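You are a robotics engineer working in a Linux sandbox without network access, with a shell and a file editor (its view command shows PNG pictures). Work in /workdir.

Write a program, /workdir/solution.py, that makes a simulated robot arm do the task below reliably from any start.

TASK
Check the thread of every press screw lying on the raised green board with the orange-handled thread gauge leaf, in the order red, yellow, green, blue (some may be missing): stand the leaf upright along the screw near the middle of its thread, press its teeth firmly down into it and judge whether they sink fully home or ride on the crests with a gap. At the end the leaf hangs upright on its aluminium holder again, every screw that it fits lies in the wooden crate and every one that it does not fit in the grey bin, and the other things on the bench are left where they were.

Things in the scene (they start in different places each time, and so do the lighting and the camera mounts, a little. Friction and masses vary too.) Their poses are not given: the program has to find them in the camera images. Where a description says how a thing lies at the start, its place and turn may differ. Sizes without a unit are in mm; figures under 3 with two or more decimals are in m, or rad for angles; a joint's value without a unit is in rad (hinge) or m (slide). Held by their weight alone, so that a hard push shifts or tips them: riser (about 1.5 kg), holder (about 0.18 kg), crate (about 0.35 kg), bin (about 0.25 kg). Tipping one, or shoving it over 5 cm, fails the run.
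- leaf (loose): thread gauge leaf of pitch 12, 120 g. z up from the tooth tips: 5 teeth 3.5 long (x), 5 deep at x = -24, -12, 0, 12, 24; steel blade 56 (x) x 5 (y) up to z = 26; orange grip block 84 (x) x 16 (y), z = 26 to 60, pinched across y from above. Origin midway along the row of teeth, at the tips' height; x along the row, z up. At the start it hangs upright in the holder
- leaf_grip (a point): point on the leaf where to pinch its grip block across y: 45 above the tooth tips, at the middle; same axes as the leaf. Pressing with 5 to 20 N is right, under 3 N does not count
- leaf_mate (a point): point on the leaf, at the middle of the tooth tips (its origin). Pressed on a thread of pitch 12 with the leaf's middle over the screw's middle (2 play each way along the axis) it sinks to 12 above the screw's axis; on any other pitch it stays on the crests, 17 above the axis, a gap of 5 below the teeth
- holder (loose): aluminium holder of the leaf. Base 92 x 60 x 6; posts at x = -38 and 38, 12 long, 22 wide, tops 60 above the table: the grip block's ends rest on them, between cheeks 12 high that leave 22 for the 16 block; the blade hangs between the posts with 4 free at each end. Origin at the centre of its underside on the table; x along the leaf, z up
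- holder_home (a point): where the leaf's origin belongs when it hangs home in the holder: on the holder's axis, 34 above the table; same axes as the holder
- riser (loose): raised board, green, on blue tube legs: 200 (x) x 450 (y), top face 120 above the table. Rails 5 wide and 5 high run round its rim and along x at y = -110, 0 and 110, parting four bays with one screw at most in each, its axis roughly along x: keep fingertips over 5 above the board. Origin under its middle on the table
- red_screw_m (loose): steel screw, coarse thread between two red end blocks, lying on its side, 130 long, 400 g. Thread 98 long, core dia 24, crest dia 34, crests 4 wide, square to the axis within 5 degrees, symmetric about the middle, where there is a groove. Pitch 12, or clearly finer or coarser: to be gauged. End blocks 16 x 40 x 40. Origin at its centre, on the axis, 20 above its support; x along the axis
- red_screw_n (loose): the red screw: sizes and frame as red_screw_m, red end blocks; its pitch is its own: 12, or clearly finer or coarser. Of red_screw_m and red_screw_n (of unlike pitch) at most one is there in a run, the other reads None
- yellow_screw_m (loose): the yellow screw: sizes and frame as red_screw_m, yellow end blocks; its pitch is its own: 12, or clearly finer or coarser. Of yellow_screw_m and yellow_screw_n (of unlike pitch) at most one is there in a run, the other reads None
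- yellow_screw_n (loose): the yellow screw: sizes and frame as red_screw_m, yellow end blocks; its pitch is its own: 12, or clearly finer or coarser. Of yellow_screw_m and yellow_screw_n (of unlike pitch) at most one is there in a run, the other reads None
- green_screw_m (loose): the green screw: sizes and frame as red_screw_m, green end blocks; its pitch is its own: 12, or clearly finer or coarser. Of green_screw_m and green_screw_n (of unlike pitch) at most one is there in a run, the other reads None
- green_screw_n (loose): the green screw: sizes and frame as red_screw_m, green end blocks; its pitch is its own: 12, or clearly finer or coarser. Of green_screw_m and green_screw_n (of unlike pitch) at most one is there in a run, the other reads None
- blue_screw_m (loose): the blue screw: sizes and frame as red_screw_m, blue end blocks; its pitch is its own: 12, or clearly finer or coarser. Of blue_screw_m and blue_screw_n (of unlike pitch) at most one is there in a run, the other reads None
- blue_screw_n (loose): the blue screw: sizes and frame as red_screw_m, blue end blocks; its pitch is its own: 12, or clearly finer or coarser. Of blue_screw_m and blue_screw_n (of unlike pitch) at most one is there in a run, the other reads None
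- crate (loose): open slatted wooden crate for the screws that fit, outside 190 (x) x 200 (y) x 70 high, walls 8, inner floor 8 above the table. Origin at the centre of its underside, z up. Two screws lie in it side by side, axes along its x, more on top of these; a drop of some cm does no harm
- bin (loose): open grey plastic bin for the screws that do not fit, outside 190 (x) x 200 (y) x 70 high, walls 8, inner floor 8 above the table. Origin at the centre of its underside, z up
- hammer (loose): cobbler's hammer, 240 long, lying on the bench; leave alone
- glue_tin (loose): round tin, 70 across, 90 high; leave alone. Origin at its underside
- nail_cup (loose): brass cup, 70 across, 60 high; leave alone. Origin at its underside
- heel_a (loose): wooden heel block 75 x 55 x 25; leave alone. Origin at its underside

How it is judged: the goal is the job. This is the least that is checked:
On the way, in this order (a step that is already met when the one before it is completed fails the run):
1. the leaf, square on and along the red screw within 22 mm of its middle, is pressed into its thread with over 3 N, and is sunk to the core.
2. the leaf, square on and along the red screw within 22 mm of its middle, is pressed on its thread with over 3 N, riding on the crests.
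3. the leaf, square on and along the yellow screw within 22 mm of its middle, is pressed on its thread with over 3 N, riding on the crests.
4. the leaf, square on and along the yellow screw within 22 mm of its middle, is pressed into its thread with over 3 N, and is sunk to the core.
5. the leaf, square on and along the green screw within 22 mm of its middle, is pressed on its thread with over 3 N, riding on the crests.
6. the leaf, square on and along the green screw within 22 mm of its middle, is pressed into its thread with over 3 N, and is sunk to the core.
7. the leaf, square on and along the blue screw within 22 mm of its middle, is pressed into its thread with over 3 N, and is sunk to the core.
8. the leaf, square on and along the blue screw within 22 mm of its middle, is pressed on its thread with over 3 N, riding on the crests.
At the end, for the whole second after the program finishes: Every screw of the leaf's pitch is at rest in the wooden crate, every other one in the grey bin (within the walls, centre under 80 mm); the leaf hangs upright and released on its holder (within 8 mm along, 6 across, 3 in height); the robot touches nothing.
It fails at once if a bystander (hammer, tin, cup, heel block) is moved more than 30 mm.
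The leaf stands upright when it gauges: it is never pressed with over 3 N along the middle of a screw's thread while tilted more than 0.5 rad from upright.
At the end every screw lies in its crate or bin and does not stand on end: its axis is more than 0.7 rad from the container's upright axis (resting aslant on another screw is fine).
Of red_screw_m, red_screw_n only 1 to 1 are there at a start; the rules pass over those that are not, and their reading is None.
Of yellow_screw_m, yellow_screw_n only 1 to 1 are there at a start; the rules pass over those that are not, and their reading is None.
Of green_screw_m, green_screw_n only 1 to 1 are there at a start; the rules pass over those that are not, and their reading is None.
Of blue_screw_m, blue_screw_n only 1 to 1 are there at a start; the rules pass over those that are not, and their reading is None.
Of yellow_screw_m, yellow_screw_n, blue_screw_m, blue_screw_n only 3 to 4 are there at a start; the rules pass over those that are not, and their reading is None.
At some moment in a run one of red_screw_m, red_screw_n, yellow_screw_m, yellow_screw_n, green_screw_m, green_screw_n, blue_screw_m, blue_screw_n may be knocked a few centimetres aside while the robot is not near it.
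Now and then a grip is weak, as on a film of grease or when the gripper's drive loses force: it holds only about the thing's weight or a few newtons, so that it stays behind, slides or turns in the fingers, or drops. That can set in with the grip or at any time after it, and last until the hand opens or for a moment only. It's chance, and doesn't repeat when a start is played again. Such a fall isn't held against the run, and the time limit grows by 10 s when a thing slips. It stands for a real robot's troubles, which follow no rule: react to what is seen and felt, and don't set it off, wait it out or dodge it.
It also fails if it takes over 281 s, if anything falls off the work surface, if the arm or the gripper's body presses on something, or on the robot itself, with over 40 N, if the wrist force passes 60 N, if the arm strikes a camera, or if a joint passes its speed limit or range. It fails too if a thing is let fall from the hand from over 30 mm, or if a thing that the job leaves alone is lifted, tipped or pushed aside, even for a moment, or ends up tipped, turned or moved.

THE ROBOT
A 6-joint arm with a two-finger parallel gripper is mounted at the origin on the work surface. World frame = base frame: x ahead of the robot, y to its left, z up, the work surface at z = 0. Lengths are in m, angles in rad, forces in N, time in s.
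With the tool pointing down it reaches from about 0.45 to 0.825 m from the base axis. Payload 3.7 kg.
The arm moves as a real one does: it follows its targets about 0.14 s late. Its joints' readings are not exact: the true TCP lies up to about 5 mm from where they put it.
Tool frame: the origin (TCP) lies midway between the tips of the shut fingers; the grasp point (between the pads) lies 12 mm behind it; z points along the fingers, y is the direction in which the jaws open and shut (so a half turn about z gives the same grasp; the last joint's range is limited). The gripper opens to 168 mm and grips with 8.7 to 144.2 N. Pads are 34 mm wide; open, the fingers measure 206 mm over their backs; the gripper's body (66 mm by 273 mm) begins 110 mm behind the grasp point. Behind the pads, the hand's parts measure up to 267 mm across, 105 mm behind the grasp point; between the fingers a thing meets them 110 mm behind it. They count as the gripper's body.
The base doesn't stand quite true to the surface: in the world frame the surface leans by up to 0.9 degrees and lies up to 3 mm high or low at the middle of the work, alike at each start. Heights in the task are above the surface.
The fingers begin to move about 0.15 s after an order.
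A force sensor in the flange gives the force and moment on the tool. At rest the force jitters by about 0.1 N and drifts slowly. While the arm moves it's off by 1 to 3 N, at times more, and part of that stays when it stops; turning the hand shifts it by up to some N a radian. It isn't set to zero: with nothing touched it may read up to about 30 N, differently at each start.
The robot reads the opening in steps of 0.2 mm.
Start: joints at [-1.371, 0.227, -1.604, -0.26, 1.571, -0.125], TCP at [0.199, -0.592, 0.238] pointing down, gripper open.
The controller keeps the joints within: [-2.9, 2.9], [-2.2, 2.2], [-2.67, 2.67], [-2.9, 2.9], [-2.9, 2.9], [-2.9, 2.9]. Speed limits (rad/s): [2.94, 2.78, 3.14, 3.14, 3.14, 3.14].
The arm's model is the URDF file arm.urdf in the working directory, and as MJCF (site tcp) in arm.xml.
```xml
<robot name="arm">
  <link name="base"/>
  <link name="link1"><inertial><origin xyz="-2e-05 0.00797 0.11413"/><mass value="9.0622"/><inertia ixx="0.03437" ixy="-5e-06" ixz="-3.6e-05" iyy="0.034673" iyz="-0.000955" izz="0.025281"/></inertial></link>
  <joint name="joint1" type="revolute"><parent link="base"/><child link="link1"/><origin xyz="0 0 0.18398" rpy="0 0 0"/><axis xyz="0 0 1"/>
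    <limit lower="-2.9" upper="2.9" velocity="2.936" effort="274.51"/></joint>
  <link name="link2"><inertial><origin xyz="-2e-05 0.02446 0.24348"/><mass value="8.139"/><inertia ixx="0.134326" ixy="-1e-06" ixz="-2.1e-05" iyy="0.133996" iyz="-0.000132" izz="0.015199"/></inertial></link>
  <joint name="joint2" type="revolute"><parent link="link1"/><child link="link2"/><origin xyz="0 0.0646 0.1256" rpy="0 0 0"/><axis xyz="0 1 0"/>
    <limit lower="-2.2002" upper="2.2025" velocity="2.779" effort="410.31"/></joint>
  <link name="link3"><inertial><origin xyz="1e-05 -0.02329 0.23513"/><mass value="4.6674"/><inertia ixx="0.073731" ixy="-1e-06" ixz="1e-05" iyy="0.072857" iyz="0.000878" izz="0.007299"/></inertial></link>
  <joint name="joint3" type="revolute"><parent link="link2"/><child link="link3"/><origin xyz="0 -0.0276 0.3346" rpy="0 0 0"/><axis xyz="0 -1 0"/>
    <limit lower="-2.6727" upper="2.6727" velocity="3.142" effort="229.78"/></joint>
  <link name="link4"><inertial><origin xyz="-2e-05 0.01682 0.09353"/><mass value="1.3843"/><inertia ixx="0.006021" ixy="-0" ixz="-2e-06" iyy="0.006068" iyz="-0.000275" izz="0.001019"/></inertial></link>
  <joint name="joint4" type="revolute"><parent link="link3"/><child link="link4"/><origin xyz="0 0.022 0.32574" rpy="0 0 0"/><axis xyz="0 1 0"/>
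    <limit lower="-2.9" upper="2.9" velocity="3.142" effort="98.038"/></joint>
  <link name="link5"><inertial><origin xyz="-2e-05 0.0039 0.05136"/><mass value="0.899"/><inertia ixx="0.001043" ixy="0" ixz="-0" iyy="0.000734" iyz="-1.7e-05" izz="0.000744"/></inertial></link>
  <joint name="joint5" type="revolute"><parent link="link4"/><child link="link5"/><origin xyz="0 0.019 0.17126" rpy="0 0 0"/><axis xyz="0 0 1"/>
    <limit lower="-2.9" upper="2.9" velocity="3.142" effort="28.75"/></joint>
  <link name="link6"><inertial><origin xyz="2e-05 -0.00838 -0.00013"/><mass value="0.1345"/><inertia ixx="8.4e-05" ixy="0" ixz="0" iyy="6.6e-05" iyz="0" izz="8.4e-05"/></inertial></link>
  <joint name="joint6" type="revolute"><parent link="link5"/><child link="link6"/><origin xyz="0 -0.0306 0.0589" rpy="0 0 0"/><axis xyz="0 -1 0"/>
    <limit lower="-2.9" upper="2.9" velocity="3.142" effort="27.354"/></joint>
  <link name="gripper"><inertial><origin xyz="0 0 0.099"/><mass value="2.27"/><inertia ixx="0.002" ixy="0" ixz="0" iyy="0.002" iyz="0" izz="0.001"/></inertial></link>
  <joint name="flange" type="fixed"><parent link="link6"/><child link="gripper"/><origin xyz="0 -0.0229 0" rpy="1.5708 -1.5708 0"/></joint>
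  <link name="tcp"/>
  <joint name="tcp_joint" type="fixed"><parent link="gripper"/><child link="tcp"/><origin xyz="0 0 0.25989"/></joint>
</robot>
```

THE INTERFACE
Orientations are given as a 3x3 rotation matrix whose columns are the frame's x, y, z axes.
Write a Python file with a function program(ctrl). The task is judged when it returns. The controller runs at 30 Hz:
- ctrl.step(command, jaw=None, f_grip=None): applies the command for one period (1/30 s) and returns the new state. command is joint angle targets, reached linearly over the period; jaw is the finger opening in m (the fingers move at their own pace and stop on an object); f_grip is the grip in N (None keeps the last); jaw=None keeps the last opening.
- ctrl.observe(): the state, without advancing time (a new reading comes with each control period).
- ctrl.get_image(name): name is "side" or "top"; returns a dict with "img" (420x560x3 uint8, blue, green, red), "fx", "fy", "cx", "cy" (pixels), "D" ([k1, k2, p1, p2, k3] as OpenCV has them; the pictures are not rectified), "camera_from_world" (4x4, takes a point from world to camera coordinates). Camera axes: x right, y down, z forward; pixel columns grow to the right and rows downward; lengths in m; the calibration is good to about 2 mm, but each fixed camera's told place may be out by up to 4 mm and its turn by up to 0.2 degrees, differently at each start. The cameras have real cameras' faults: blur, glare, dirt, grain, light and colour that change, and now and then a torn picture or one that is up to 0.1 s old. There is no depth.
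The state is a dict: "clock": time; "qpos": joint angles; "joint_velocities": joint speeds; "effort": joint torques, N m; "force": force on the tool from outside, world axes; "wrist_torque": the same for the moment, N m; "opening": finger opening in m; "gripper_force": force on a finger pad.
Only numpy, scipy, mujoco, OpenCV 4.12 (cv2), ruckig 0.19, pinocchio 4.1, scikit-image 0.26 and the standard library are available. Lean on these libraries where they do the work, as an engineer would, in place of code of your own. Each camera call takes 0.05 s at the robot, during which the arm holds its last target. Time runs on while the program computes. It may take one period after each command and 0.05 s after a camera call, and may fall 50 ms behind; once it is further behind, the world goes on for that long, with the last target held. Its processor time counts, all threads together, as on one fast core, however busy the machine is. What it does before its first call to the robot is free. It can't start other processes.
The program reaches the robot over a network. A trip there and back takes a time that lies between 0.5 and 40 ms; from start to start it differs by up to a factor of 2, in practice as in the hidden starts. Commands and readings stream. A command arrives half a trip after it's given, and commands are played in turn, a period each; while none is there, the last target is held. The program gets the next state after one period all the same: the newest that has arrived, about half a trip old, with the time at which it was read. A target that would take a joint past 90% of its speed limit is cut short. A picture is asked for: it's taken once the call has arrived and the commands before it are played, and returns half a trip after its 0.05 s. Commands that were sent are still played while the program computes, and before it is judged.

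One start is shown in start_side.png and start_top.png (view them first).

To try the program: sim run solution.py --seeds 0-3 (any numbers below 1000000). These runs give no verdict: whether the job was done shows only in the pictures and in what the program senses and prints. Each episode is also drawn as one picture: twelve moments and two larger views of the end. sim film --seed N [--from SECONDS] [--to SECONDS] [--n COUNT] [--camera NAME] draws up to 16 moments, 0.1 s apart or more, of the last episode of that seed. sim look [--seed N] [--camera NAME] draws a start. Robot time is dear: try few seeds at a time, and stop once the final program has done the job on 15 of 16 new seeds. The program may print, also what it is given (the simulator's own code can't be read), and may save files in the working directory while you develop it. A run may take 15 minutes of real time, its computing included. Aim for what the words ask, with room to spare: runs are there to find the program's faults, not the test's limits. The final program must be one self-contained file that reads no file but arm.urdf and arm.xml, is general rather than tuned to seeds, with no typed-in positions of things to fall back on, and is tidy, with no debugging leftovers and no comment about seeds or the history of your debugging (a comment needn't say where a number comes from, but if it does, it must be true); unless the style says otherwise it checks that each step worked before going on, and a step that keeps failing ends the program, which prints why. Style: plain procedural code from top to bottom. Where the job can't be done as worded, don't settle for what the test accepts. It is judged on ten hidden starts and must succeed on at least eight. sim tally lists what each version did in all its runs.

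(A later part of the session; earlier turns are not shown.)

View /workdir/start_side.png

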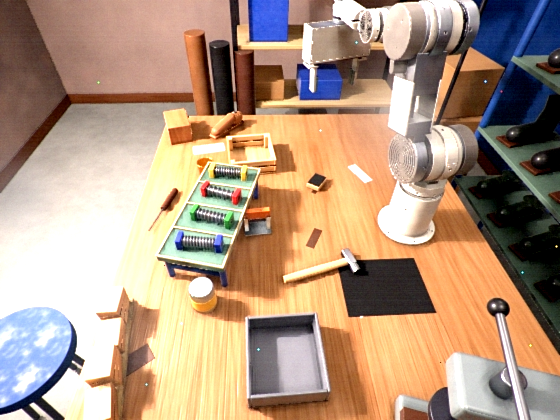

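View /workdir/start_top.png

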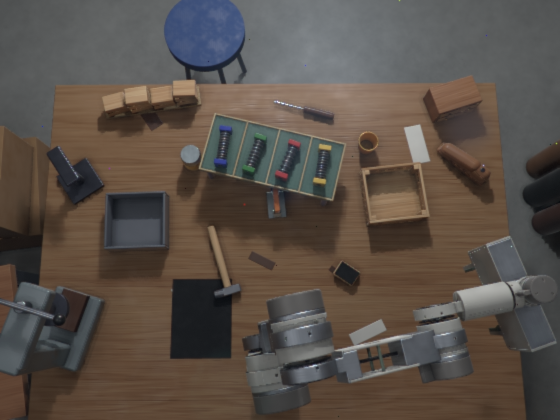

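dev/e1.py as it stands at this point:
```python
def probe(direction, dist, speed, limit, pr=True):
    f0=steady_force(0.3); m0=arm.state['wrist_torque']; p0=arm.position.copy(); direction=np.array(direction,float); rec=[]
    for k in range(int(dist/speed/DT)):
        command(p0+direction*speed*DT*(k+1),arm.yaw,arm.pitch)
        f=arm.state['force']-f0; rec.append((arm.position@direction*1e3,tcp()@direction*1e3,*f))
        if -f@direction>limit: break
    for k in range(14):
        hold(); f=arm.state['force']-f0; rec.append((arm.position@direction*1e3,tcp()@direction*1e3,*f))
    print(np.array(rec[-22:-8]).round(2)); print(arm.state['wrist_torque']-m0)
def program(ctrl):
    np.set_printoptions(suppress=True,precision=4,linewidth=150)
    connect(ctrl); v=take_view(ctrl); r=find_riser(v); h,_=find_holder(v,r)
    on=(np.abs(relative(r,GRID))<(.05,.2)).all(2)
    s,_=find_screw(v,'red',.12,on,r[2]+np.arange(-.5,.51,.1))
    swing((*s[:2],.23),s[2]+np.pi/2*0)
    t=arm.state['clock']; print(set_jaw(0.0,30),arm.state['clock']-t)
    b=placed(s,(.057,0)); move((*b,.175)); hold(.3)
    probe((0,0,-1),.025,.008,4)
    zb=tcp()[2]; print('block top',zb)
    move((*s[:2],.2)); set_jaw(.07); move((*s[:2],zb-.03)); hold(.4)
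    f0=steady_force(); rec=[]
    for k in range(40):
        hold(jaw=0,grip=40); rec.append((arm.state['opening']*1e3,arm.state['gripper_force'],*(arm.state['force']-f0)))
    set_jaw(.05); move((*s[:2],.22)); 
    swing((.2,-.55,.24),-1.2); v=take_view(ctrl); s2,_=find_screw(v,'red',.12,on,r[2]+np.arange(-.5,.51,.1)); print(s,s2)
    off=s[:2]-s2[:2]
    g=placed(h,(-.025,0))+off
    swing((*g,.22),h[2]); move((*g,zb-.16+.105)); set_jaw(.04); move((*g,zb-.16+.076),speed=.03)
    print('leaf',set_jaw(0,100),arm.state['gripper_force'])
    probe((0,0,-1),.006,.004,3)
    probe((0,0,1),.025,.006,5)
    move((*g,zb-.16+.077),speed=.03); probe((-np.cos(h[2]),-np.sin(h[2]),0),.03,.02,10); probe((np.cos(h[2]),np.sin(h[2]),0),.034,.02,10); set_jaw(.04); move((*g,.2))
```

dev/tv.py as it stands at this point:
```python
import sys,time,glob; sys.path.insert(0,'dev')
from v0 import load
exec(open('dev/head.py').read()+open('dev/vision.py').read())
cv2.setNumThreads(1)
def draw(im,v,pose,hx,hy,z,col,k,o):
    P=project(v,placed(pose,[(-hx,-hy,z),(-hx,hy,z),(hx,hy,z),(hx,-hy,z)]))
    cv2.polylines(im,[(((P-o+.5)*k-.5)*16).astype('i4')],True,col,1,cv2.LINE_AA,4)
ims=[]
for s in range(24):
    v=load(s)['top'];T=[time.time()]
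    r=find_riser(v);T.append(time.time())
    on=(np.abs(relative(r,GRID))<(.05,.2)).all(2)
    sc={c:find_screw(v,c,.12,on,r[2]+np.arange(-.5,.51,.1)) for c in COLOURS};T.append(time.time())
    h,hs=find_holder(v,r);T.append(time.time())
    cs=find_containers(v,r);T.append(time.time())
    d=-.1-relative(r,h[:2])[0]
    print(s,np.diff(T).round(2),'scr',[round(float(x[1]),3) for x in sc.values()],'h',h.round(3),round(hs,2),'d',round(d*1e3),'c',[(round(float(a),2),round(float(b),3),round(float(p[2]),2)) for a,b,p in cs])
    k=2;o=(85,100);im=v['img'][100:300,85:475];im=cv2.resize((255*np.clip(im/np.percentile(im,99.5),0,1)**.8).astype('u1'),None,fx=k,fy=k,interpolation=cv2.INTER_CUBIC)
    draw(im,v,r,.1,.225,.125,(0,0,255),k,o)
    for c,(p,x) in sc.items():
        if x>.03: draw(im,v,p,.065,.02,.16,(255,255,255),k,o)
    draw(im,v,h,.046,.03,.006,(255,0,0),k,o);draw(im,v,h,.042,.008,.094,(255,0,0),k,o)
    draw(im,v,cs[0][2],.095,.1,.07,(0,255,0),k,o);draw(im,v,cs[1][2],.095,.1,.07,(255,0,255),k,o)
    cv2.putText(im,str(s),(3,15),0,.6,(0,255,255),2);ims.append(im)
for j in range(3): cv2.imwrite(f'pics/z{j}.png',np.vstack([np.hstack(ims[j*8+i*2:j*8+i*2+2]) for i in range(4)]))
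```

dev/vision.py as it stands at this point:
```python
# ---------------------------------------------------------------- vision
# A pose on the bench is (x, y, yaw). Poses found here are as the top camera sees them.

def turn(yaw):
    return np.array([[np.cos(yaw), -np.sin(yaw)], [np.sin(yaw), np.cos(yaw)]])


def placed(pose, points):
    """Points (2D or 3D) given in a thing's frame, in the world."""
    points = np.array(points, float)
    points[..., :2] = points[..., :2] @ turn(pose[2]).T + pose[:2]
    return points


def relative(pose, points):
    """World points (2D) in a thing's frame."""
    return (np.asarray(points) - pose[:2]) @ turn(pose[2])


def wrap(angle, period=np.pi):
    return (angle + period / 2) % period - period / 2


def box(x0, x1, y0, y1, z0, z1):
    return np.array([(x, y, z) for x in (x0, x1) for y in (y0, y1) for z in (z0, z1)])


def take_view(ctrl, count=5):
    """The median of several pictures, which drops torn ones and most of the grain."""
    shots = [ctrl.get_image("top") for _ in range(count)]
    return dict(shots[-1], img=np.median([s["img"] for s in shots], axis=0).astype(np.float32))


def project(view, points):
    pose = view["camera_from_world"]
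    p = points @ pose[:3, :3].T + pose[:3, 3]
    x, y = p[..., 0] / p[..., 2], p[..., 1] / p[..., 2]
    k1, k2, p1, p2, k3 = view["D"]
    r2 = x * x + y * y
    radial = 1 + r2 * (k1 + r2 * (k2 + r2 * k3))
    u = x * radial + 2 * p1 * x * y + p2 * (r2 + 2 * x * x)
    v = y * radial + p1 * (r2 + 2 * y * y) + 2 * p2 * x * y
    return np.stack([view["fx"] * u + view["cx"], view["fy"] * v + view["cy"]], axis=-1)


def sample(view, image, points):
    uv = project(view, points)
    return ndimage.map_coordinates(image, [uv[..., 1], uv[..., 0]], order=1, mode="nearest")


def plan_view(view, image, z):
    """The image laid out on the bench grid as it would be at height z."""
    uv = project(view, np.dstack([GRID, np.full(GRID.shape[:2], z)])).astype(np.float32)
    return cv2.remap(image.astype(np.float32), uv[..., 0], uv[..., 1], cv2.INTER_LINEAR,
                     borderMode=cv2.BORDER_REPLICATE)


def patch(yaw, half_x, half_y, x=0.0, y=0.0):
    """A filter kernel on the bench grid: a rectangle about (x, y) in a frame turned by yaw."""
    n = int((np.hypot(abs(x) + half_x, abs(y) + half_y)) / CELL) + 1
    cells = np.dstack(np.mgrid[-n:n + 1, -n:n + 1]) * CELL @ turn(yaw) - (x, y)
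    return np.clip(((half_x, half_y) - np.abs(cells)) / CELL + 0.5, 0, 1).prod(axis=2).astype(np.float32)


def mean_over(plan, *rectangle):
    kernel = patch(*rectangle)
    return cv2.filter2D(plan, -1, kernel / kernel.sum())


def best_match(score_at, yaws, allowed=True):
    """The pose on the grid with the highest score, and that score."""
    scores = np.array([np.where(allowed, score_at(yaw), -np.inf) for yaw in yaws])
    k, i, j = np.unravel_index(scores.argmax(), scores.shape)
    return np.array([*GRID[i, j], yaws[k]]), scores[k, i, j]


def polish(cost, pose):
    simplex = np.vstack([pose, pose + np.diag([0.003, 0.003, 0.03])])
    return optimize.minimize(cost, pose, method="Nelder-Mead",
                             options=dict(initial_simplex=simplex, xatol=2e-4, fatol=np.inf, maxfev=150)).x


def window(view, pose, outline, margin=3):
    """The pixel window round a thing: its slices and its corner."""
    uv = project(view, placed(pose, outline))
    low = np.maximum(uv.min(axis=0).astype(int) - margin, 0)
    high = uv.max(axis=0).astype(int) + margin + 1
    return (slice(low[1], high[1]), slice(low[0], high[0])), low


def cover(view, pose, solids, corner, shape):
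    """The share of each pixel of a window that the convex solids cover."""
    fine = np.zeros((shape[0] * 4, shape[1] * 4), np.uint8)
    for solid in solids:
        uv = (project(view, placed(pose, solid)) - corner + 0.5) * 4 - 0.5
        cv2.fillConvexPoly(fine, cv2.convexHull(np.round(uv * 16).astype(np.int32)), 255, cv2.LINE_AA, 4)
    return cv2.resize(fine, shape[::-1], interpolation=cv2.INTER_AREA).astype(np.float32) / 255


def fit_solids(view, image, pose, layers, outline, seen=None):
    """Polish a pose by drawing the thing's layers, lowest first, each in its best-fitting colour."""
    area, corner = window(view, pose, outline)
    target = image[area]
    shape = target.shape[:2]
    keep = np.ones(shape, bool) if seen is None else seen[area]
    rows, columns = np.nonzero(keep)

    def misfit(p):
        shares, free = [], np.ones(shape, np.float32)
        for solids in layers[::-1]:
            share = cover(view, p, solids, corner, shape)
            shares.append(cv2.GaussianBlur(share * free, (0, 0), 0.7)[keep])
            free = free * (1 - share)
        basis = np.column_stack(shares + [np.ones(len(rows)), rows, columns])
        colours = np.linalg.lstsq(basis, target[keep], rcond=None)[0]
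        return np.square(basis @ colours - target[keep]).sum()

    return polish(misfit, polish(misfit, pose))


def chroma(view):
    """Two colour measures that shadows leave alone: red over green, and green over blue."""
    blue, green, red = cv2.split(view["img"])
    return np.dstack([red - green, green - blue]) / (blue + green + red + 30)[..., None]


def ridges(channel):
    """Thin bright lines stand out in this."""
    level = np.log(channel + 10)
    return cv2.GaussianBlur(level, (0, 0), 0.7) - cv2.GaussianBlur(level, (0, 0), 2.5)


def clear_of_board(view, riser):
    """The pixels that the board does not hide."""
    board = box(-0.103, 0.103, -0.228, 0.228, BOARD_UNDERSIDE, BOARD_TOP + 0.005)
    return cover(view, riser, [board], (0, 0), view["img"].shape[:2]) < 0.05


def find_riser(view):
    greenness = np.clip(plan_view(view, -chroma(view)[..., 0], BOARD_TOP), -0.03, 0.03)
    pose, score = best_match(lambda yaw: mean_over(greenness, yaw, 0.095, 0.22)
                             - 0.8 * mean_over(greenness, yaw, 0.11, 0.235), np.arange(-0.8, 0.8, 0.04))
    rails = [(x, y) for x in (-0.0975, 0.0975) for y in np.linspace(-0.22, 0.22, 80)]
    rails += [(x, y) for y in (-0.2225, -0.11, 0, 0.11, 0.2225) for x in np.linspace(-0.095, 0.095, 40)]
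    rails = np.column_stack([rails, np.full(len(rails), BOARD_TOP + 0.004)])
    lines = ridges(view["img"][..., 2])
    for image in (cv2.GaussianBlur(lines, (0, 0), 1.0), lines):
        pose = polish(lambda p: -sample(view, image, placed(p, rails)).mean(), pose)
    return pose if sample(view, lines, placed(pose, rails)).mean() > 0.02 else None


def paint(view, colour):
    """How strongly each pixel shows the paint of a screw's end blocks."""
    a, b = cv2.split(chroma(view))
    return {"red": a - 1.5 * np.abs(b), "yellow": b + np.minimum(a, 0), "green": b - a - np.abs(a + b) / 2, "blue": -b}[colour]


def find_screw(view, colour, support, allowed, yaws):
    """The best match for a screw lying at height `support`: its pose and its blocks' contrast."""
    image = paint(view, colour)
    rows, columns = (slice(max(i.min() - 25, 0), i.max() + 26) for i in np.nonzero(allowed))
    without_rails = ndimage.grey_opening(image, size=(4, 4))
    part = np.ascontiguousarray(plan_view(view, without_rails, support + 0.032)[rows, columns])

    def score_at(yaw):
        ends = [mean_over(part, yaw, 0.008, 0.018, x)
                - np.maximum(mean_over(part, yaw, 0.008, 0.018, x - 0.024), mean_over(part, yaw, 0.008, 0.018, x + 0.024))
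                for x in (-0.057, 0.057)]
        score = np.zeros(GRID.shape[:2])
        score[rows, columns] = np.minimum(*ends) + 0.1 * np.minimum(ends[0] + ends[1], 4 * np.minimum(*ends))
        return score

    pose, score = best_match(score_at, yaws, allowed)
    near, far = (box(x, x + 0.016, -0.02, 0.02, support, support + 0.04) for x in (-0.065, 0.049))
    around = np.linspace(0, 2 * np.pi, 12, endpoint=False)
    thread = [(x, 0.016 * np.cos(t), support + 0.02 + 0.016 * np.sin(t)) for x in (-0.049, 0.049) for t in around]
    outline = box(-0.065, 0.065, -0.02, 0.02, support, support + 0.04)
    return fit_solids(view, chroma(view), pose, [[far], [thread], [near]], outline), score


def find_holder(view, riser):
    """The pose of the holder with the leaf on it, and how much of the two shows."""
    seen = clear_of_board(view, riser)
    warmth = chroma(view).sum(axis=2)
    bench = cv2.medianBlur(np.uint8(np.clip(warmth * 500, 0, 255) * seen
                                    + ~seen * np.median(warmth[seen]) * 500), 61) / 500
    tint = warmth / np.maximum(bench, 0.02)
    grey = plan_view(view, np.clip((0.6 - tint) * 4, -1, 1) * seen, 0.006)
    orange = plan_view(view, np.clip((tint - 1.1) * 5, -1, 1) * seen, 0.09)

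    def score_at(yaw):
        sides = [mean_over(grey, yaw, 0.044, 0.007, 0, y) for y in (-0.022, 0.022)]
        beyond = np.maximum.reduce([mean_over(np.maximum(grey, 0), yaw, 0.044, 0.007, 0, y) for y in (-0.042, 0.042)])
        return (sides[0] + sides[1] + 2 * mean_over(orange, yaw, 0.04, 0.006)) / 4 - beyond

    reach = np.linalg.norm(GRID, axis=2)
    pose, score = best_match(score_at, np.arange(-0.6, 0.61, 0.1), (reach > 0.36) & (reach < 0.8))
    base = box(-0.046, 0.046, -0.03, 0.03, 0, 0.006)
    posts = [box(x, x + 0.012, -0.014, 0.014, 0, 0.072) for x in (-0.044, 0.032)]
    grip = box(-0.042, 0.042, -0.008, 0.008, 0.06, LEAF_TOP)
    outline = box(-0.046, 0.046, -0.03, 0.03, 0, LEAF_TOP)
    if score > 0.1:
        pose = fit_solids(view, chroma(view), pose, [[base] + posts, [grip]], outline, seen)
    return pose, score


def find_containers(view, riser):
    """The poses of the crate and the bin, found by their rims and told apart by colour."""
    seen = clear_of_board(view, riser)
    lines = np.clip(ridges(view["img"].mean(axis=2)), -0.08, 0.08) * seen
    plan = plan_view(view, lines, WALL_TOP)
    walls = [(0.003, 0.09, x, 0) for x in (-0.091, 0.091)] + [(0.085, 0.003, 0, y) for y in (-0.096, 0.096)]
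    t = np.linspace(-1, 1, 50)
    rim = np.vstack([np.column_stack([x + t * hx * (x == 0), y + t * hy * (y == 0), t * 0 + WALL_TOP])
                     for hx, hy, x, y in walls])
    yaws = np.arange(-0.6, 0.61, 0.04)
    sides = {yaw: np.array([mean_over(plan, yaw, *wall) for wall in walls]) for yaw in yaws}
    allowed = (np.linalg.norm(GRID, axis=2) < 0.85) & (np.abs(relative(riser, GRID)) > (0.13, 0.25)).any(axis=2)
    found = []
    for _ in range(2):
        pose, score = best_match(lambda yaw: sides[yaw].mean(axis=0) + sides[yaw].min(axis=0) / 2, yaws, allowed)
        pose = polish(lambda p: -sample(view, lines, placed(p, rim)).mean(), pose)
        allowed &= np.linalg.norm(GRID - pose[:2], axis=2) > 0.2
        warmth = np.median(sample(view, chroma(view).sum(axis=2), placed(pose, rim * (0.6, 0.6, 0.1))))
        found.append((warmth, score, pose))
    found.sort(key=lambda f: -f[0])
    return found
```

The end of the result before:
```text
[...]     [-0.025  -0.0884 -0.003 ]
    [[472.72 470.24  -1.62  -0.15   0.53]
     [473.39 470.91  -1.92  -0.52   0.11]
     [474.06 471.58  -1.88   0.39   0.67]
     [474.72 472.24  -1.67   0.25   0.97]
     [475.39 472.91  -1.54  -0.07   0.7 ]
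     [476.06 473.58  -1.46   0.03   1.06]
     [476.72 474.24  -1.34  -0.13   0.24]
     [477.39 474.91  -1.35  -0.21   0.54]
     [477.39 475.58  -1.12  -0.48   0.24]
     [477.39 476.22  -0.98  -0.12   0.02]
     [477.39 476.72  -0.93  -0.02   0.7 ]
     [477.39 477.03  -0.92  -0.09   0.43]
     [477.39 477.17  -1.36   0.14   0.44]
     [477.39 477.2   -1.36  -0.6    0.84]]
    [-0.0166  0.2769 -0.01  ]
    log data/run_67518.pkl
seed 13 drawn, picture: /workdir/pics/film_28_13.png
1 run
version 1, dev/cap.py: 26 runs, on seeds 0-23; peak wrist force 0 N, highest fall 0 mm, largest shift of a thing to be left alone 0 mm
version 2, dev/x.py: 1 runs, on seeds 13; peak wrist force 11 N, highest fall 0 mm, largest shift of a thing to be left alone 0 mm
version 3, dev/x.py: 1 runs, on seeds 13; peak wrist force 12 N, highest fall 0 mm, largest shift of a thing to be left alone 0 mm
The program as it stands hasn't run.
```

```bash
cd /workdir; python - <<'E'
s=open('dev/e1.py').read()
s=s.replace("    probe((0,0,-1),.006,.004,3)\n","    print('rest',tcp()); move(arm.position+(0,0,.002),speed=.02)\n")
a=s.index("    move((*g,zb-.16+.077)")
s=s[:a]+'''    move((*g,zb-.16+.077),speed=.03); set_jaw(.04); move((*g,.2))
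'''
open('dev/e1.py','w').write(s)
E
cat dev/{head,vision,motion,e1,log}.py > dev/x.py; sim run dev/x.py --seeds 13 | tail -22
```

```text
    block top 0.15650488603338497
    [ 0.6108 -0.0105 -0.274 ] [ 0.609  -0.0101 -0.2793]
    leaf 0.01568 99.94859576225281
    rest [0.472  0.0526 0.0727]
    [[ 83.1   82.3    0.67   0.29  -1.18]
     [ 83.3   82.49   0.19   0.35  -1.1 ]
     [ 83.5   82.69   0.54  -0.09  -1.4 ]
     [ 83.7   82.89   0.35   0.22  -1.3 ]
     [ 83.9   83.1    0.3    0.14  -1.59]
     [ 84.1   83.31   0.26   0.22  -1.18]
     [ 84.3   83.52   0.17   0.67  -2.38]
     [ 84.5   83.65   1.66  -0.12  -5.21]
     [ 84.5   83.71   1.57   0.21  -6.39]
     [ 84.5   83.77   1.94   0.11  -7.34]
     [ 84.5   83.83   2.36  -0.27  -9.2 ]
     [ 84.5   83.87   2.03  -0.41  -9.5 ]
     [ 84.5   83.89   2.68  -0.29 -10.61]
     [ 84.5   83.9    2.58  -0.33 -10.61]]
    [ 0.0324 -0.058   0.0039]
    log data/run_67518.pkl
seed 13 drawn, picture: /workdir/pics/film_29_13.png
1 run
```

```bash
cd /workdir; python - <<'E'
s=open('dev/vision.py').read()
a=s.index('def find_holder')
s=s[:a]+'''def find_containers(view, riser):
    """The poses of the crate and the bin, found by their rims and told apart by colour."""
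    lines = np.clip(ridges(view["img"].mean(axis=2)), -0.08, 0.08) * clear_of_board(view, riser)
    plan = plan_view(view, lines, WALL_TOP)
    walls = [(0.003, 0.09, x, 0) for x in (-0.091, 0.091)] + [(0.085, 0.003, 0, y) for y in (-0.096, 0.096)]
    yaws = np.arange(-0.6, 0.61, 0.04)
    sides = {yaw: np.array([mean_over(plan, yaw, *wall) for wall in walls]) for yaw in yaws}
    rim = raised(outline(0.091, 0.096), WALL_TOP)
    allowed = (RADIUS < 0.85) & (distance_to(riser, BOARD, GRID) > 0.03)
    found = []
    for _ in range(2):
        pose, score = best_match(lambda yaw: sides[yaw].mean(axis=0) + sides[yaw].min(axis=0) / 2, yaws, allowed)
        if score < 0.025:
            raise Stop("cannot find both the crate and the bin")
        pose = polish(lambda p: -sample(view, lines, placed(p, rim)).mean(), pose)
        allowed &= distance_to(pose, CONTAINER, GRID) > 0.08
        floor = placed(pose, rim * (0.6, 0.6, 0.1))
        found.append((np.median(sample(view, chroma(view).sum(axis=2), floor)), pose))
    grey, wooden = sorted(found, key=lambda f: f[0])
    return wooden[1], grey[1]


def find_holder(view, riser, allowed):
    """The pose of the holder with the leaf on it, or None if too little of them shows."""
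    seen = clear_of_board(view, riser)
    warmth = chroma(view).sum(axis=2)
    filled = np.where(seen, warmth, np.median(sample(view, warmth, raised(GRID[allowed], 0))))
    bench = cv2.medianBlur(np.uint8(np.clip(filled * 500, 0, 255)), 61) / 500
    tint = warmth / np.maximum(bench, 0.02)
    grey = plan_view(view, np.clip((0.6 - tint) * 4, -1, 1) * seen, 0.006)
    orange = plan_view(view, np.clip((tint - 1.1) * 5, -1, 1) * seen, 0.09)

    def score_at(yaw):
        parts = [mean_over(grey, yaw, 0.044, 0.007, 0, y) for y in (-0.022, 0.022)]
        parts.append(mean_over(orange, yaw, 0.04, 0.006))
        beyond = [mean_over(np.maximum(grey, 0), yaw, 0.044, 0.007, 0, y) for y in (-0.042, 0.042)]
        return (np.mean(parts, axis=0) + np.min(parts, axis=0)) / 2 - np.min(beyond, axis=0)

    pose, score = best_match(score_at, np.arange(-0.6, 0.61, 0.1), allowed)
    DEBUG.append(score)
    if score < 0.2:
        return None
    base = box(-0.046, 0.046, -0.03, 0.03, 0, 0.006)
    posts = [box(x, x + 0.012, -0.014, 0.014, 0, 0.072) for x in (-0.044, 0.032)]
    grip = box(-0.042, 0.042, -0.008, 0.008, 0.06, LEAF_TOP)
    extent = box(-0.046, 0.046, -0.03, 0.03, 0, LEAF_TOP)
    return fit_solids(view, chroma(view), pose, [[base] + posts, [grip]], extent, seen)


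def find_patch(view, image, z, half_x, half_y, allowed):
    """The pose of the rectangle at height z that stands out most from the bench on both sides."""
    plan = plan_view(view, image, z)

    def score_at(yaw):
        inner = [mean_over(plan, yaw, half_x / 2, half_y, x) for x in (-half_x / 2, half_x / 2)]
        outer = [mean_over(plan, yaw, half_x, 0.005, 0, y) for y in (-half_y - 0.016, half_y + 0.016)]
        if half_x < 2 * half_y:
            outer += [mean_over(plan, yaw, 0.005, half_y, x) for x in (-half_x - 0.016, half_x + 0.016)]
        return np.min(inner, axis=0) - np.max(outer, axis=0)

    yaws = np.arange(0, np.pi, 0.003 / half_x * 2) if half_x > half_y else [0.0]
    return best_match(score_at, yaws, allowed)[0]


def find_bystanders(view, allowed):
    """The hammer, heel block, tin and cup, each as a pose and half sizes."""
    a, b = cv2.split(chroma(view))
    light = np.log(view["img"][..., 1] + 10)
    return [(find_patch(view, light, 0.02, 0.09, 0.008, allowed), (0.125, 0.014)),
            (find_patch(view, -light, 0.025, 0.028, 0.018, allowed), (0.038, 0.028)),
            (find_patch(view, -a - b, 0.09, 0.024, 0.024, allowed), (0.033, 0.033)),
            (find_patch(view, b, 0.05, 0.026, 0.026, allowed), (0.033, 0.033))]


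'''
s=s.replace('outline = box','extent = box').replace('[near]], outline)','[near]], extent)').replace('pose, outline, margin','pose, extent, margin').replace('placed(pose, outline)','placed(pose, extent)').replace('layers, outline,','layers, extent,').replace('window(view, pose, outline)','window(view, pose, extent)')
s=s.replace('def take_view','''def raised(points, z):
    """2D points put at height z."""
    return np.concatenate([points, np.full((*np.shape(points)[:-1], 1), z)], axis=-1)


def outline(half_x, half_y, x=0.0, y=0.0):
    """Points round a rectangle about (x, y)."""
    t, one = np.linspace(-1, 1, 41), np.ones(41)
    return np.column_stack([np.r_[t, t, one, -one], np.r_[one, -one, t, t]]) * (half_x, half_y) + (x, y)


def distance_to(pose, half, points):
    """How far 2D points lie outside a rectangle; negative inside it."""
    over = np.abs(relative(pose, points)) - half
    return np.linalg.norm(np.maximum(over, 0), axis=-1) + np.minimum(over.max(axis=-1), 0)


def take_view''')
s=s.replace("np.dstack([GRID, np.full(GRID.shape[:2], z)])","raised(GRID, z)").replace("np.column_stack([rails, np.full(len(rails), BOARD_TOP + 0.004)])","raised(rails, BOARD_TOP + 0.004)")
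s=s.replace("    return pose if sample(view, lines, placed(pose, rails)).mean() > 0.02 else None","""    if sample(view, lines, placed(pose, rails)).mean() < 0.02:
        raise Stop("cannot find the green board")
    return pose""").replace("pose, score = best_match(lambda yaw: mean_over(greenness","pose, _ = best_match(lambda yaw: mean_over(greenness")
open('dev/vision.py','w').write(s)
s=open('dev/head.py').read()
s=s.replace('0.104','0.105').rstrip()+'''
RADIUS = np.linalg.norm(GRID, axis=2)
BOARD = (0.100, 0.225)
CONTAINER = (0.095, 0.100)
DEBUG = []

'''
open('dev/head.py','w').write(s)
s=open('dev/tv.py').read()
a=s.index("    h,hs=");b=s.index("    k=2;o")
s=s[:a]+'''    cs=find_containers(v,r);T.append(time.time())
    free=(RADIUS>.33)&(RADIUS<.9)&np.all([distance_to(c,CONTAINER,GRID)>.015 for c in cs],0)
    h=find_holder(v,r,free&(RADIUS<.7)&(relative(r,GRID)[...,0]<.05));T.append(time.time())
    free&=distance_to(r,BOARD,GRID)>-.01
    if h is not None: free&=distance_to(h,(.046,.03),GRID)>.01
    by=find_bystanders(v,free&(abs(GRID[...,1])<.5));T.append(time.time())
    print(s,np.diff(T).round(2),h,DEBUG[-1])
'''+s[b:]
s=s.replace("    draw(im,v,h,.046","    for p,hf in by: draw(im,v,p,*hf,.03,(0,255,255),k,o)\n    if h is not None: draw(im,v,h,.046").replace('[2],.095',',.095').replace('k=2;o=(85,100)','k=1;o=(85,90)').replace('100:300','90:320')
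s=s[:s.index('for j in range(3)')]+"cv2.imwrite('pics/z.png',np.vstack([np.hstack(ims[i*4:i*4+4]) for i in range(6)]))"
open('dev/tv.py','w').write(s)
E
OMP_NUM_THREADS=1 python dev/tv.py
```

View /workdir/pics/z.png

```text
0 [0.31 0.48 0.53 0.25 0.88] [ 0.4343565  -0.0494731   0.12192111] 0.651436
1 [0.3  0.45 0.51 0.24 0.86] [ 0.47786178 -0.11613959  0.00725434] 0.89360404
2 [0.29 0.46 0.54 0.2  0.85] None 0.028506624
3 [0.3  0.49 0.57 0.25 0.89] [0.47746722 0.06665427 0.08296324] 0.90218925
4 [0.3  0.51 0.57 0.27 0.91] [ 0.46475056 -0.01211709 -0.09641506] 0.52087164
5 [0.29 0.46 0.55 0.24 0.86] [0.53469425 0.16265857 0.02317981] 0.9201976
6 [0.32 0.48 0.58 0.27 0.94] [0.53516721 0.1884992  0.12064976] 0.84514606
7 [0.33 0.52 0.57 0.26 0.93] [0.44384438 0.0254096  0.07667495] 0.8925127
8 [0.31 0.48 0.57 0.27 0.93] [0.47292674 0.03020115 0.00285805] 0.8678628
9 [0.31 0.5  0.6  0.29 0.93] [ 0.53769304 -0.12496373  0.06455074] 0.6750621
10 [0.3  0.52 0.57 0.22 0.92] None 0.036988057
11 [0.31 0.45 0.54 0.2  0.85] None 0.1371508
12 [0.29 0.45 0.53 0.25 0.86] [0.42108587 0.13028348 0.066394  ] 0.8345777
13 [0.29 0.47 0.54 0.24 0.86] [0.49479768 0.05397089 0.03501283] 0.6652484
14 [0.31 0.52 0.57 0.26 0.89] [ 0.42615526 -0.0421942  -0.0699563 ] 0.8181647
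15 [0.3  0.48 0.55 0.25 0.88] [ 0.51532569 -0.0583118  -0.0596115 ] 0.9068421
16 [0.28 0.47 0.52 0.25 0.88] [0.44320204 0.11004262 0.13038907] 0.8611562
17 [0.3  0.48 0.52 0.24 0.87] [ 0.50941186  0.07726273 -0.06652453] 0.6161286
18 [0.28 0.52 0.53 0.24 0.87] [0.46909646 0.06889034 0.04335401] 0.6326528
19 [0.31 0.52 0.53 0.2  0.85] None 0.020307666
20 [0.29 0.5  0.54 0.2  0.85] None 0.02547314
21 [0.3  0.55 0.53 0.24 0.84] [ 0.5607062   0.03205675 -0.02366692] 0.71854806
22 [0.28 0.45 0.52 0.2  0.84] None 0.005050728
23 [0.28 0.49 0.52 0.24 0.84] [ 0.50174537 -0.10713233  0.05141518] 0.7112653
```

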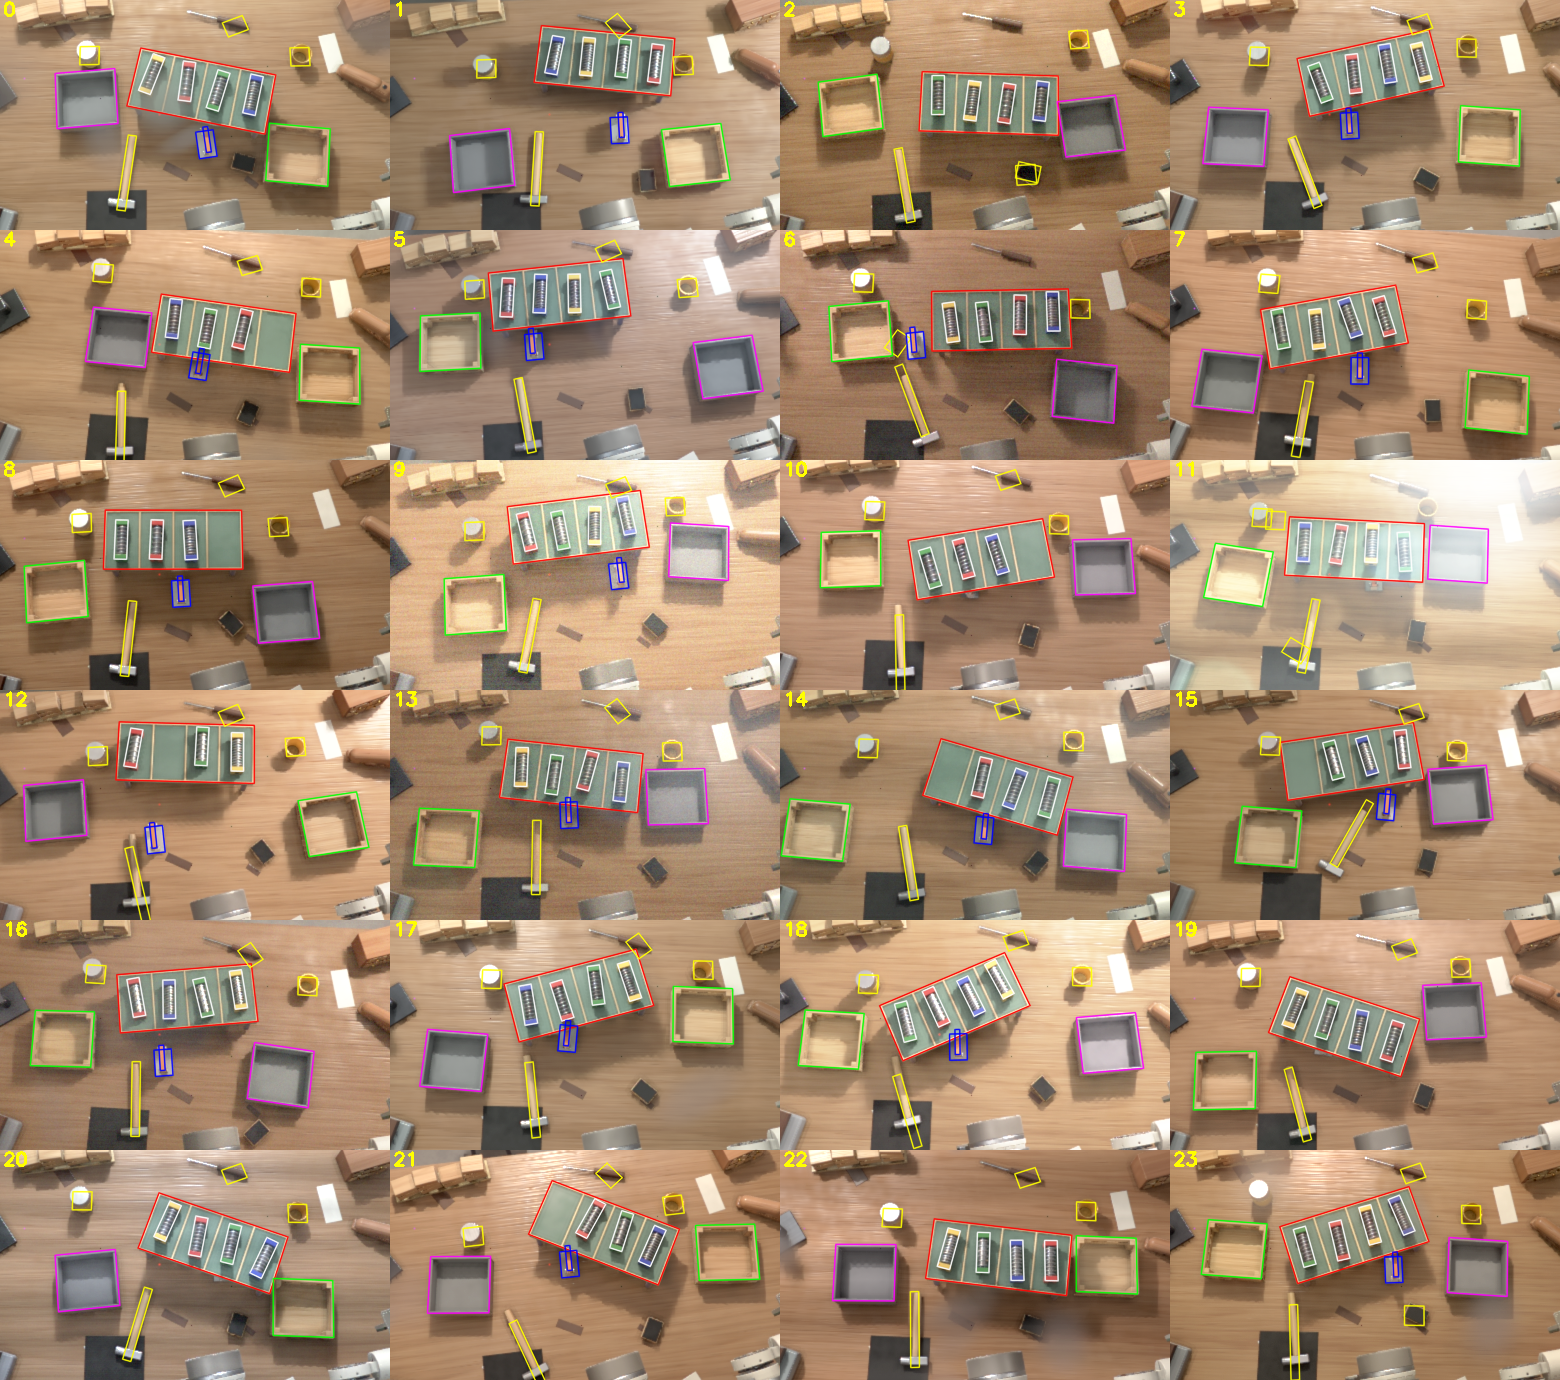

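```bash
cd /workdir; python - <<'E'
s=open('dev/vision.py').read()
a=s.index('def find_bystanders')
s=s[:a]+'''def find_bystanders(view, riser, allowed):
    """The likeliest hammer and heel block before the board, and tin and cup beside or behind it,
    each as a pose and half sizes. They only limit how far the holder and the board are slid."""
    a, b = cv2.split(chroma(view))
    light = np.log(view["img"][..., 1] + 10)
    bench = np.median(sample(view, light, raised(GRID[allowed], 0)))
    depth = relative(riser, GRID)[..., 0]
    before, behind = allowed & (depth < 0), allowed & (depth > -0.1)
    return [(find_patch(view, np.maximum(light, bench - 0.2), 0.02, 0.09, 0.008, before), (0.125, 0.014)),
            (find_patch(view, -light, 0.025, 0.024, 0.016, before), (0.038, 0.028)),
            (find_patch(view, -a - b, 0.09, 0.024, 0.024, behind), (0.033, 0.033)),
            (find_patch(view, b, 0.05, 0.026, 0.026, behind), (0.033, 0.033))]


'''
s=s.replace("half_y + 0.016)","half_y + 0.02)").replace("-half_y - 0.016","-half_y - 0.02").replace("half_x + 0.016)","half_x + 0.022)").replace("-half_x - 0.016","-half_x - 0.022")
open('dev/vision.py','w').write(s)
s=open('dev/tv.py').read()
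s=s.replace('find_bystanders(v,','find_bystanders(v,r,').replace('RADIUS>.33','RADIUS>.3')
open('dev/tv.py','w').write(s)
E
OMP_NUM_THREADS=1 python dev/tv.py >/dev/null
```

View /workdir/pics/z.png

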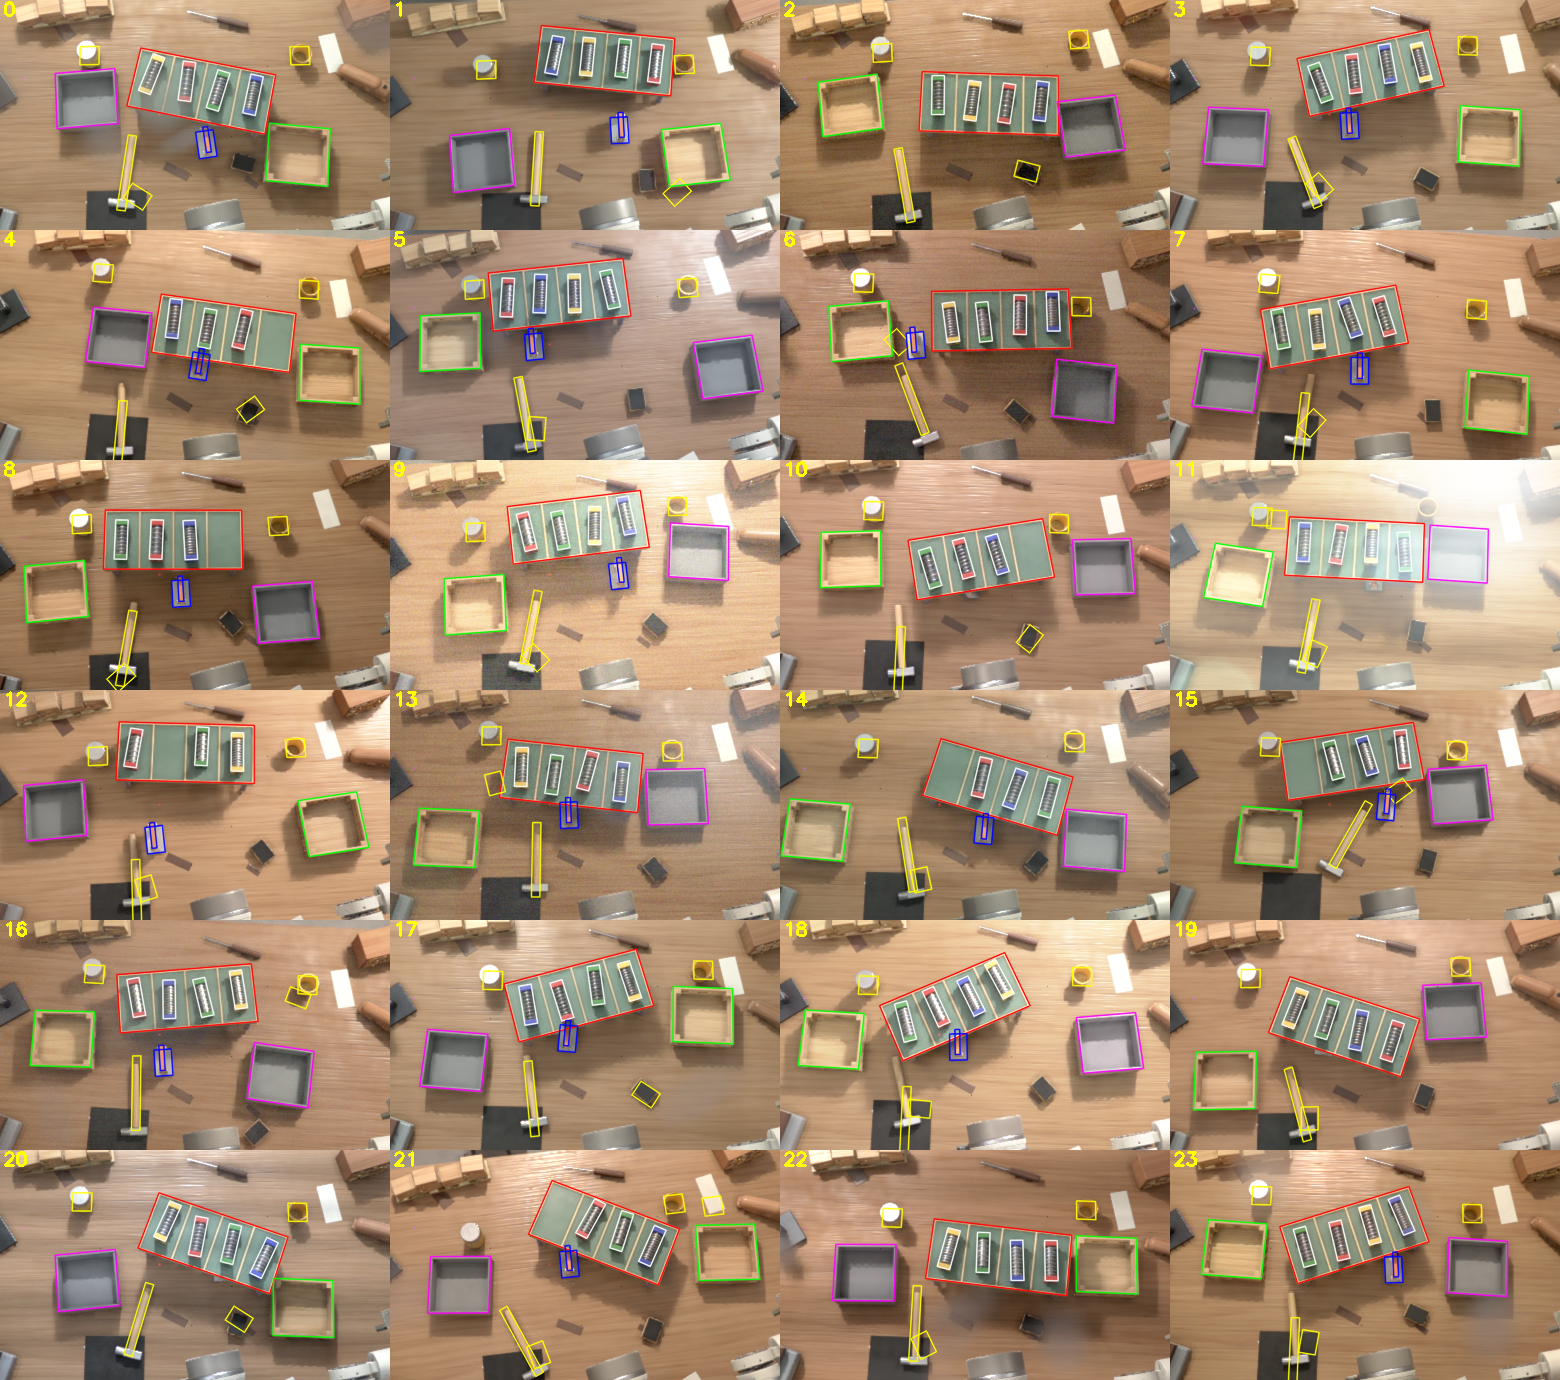

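```bash
cd /workdir; python - <<'E'
s=open('dev/vision.py').read()
a=s.index('def find_patch')
s=s[:a]+'''def find_patch(view, image, z, half_x, half_y, allowed):
    """The pose of the rectangle at height z that stands out most from the bench all round."""
    plan = plan_view(view, image, z)
    around = [(half_x, 0.005, 0, side * (half_y + 0.02)) for side in (-1, 1)]
    around += [(0.005, half_y, side * (half_x + 0.02), 0) for side in (-1, 1)]
    return best_match(lambda yaw: mean_over(plan, yaw, half_x, half_y)
                      - np.max([mean_over(plan, yaw, *side) for side in around], axis=0),
                      np.arange(0, np.pi, 0.26) if half_x > half_y else [0.0], allowed)[0]


def find_hammer(view, allowed):
    """The pose of the hammer's handle, a long bar brighter than the bench on both its sides."""
    plan = plan_view(view, np.log(view["img"][..., 1] + 10), 0.02)

    def score_at(yaw):
        middle, left, right = (mean_over(plan, yaw, 0.008, 0.006, 0, y) for y in (0, 0.024, -0.024))
        return mean_over(np.clip(middle - np.maximum(left, right), -0.1, 0.15), yaw, 0.1, 0.003)

    return best_match(score_at, np.arange(0, np.pi, 0.07), allowed)[0]


def find_bystanders(view, riser, allowed):
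    """The likeliest hammer and heel block before the board, and tin and cup beside or behind it,
    each as a pose and half sizes. They only limit how far the holder and the board are slid."""
    a, b = cv2.split(chroma(view))
    depth = relative(riser, GRID)[..., 0]
    before, behind = allowed & (depth < -0.05) & (RADIUS < 0.65), allowed & (depth > -0.1)
    return [(find_hammer(view, before), (0.125, 0.014)),
            (find_patch(view, -a - b, 0.025, 0.028, 0.018, before), (0.038, 0.028)),
            (find_patch(view, -a - b, 0.09, 0.024, 0.024, behind), (0.033, 0.033)),
            (find_patch(view, b, 0.05, 0.026, 0.026, behind), (0.033, 0.033))]


'''
open('dev/vision.py','w').write(s)
E
OMP_NUM_THREADS=1 python dev/tv.py |head -2
```

View /workdir/pics/z.png

```text
0 [0.31 0.5  0.56 0.26 0.63] [ 0.4343565  -0.0494731   0.12192111] 0.651436
1 [0.3  0.47 0.55 0.25 0.63] [ 0.47786178 -0.11613959  0.00725434] 0.89360404
```

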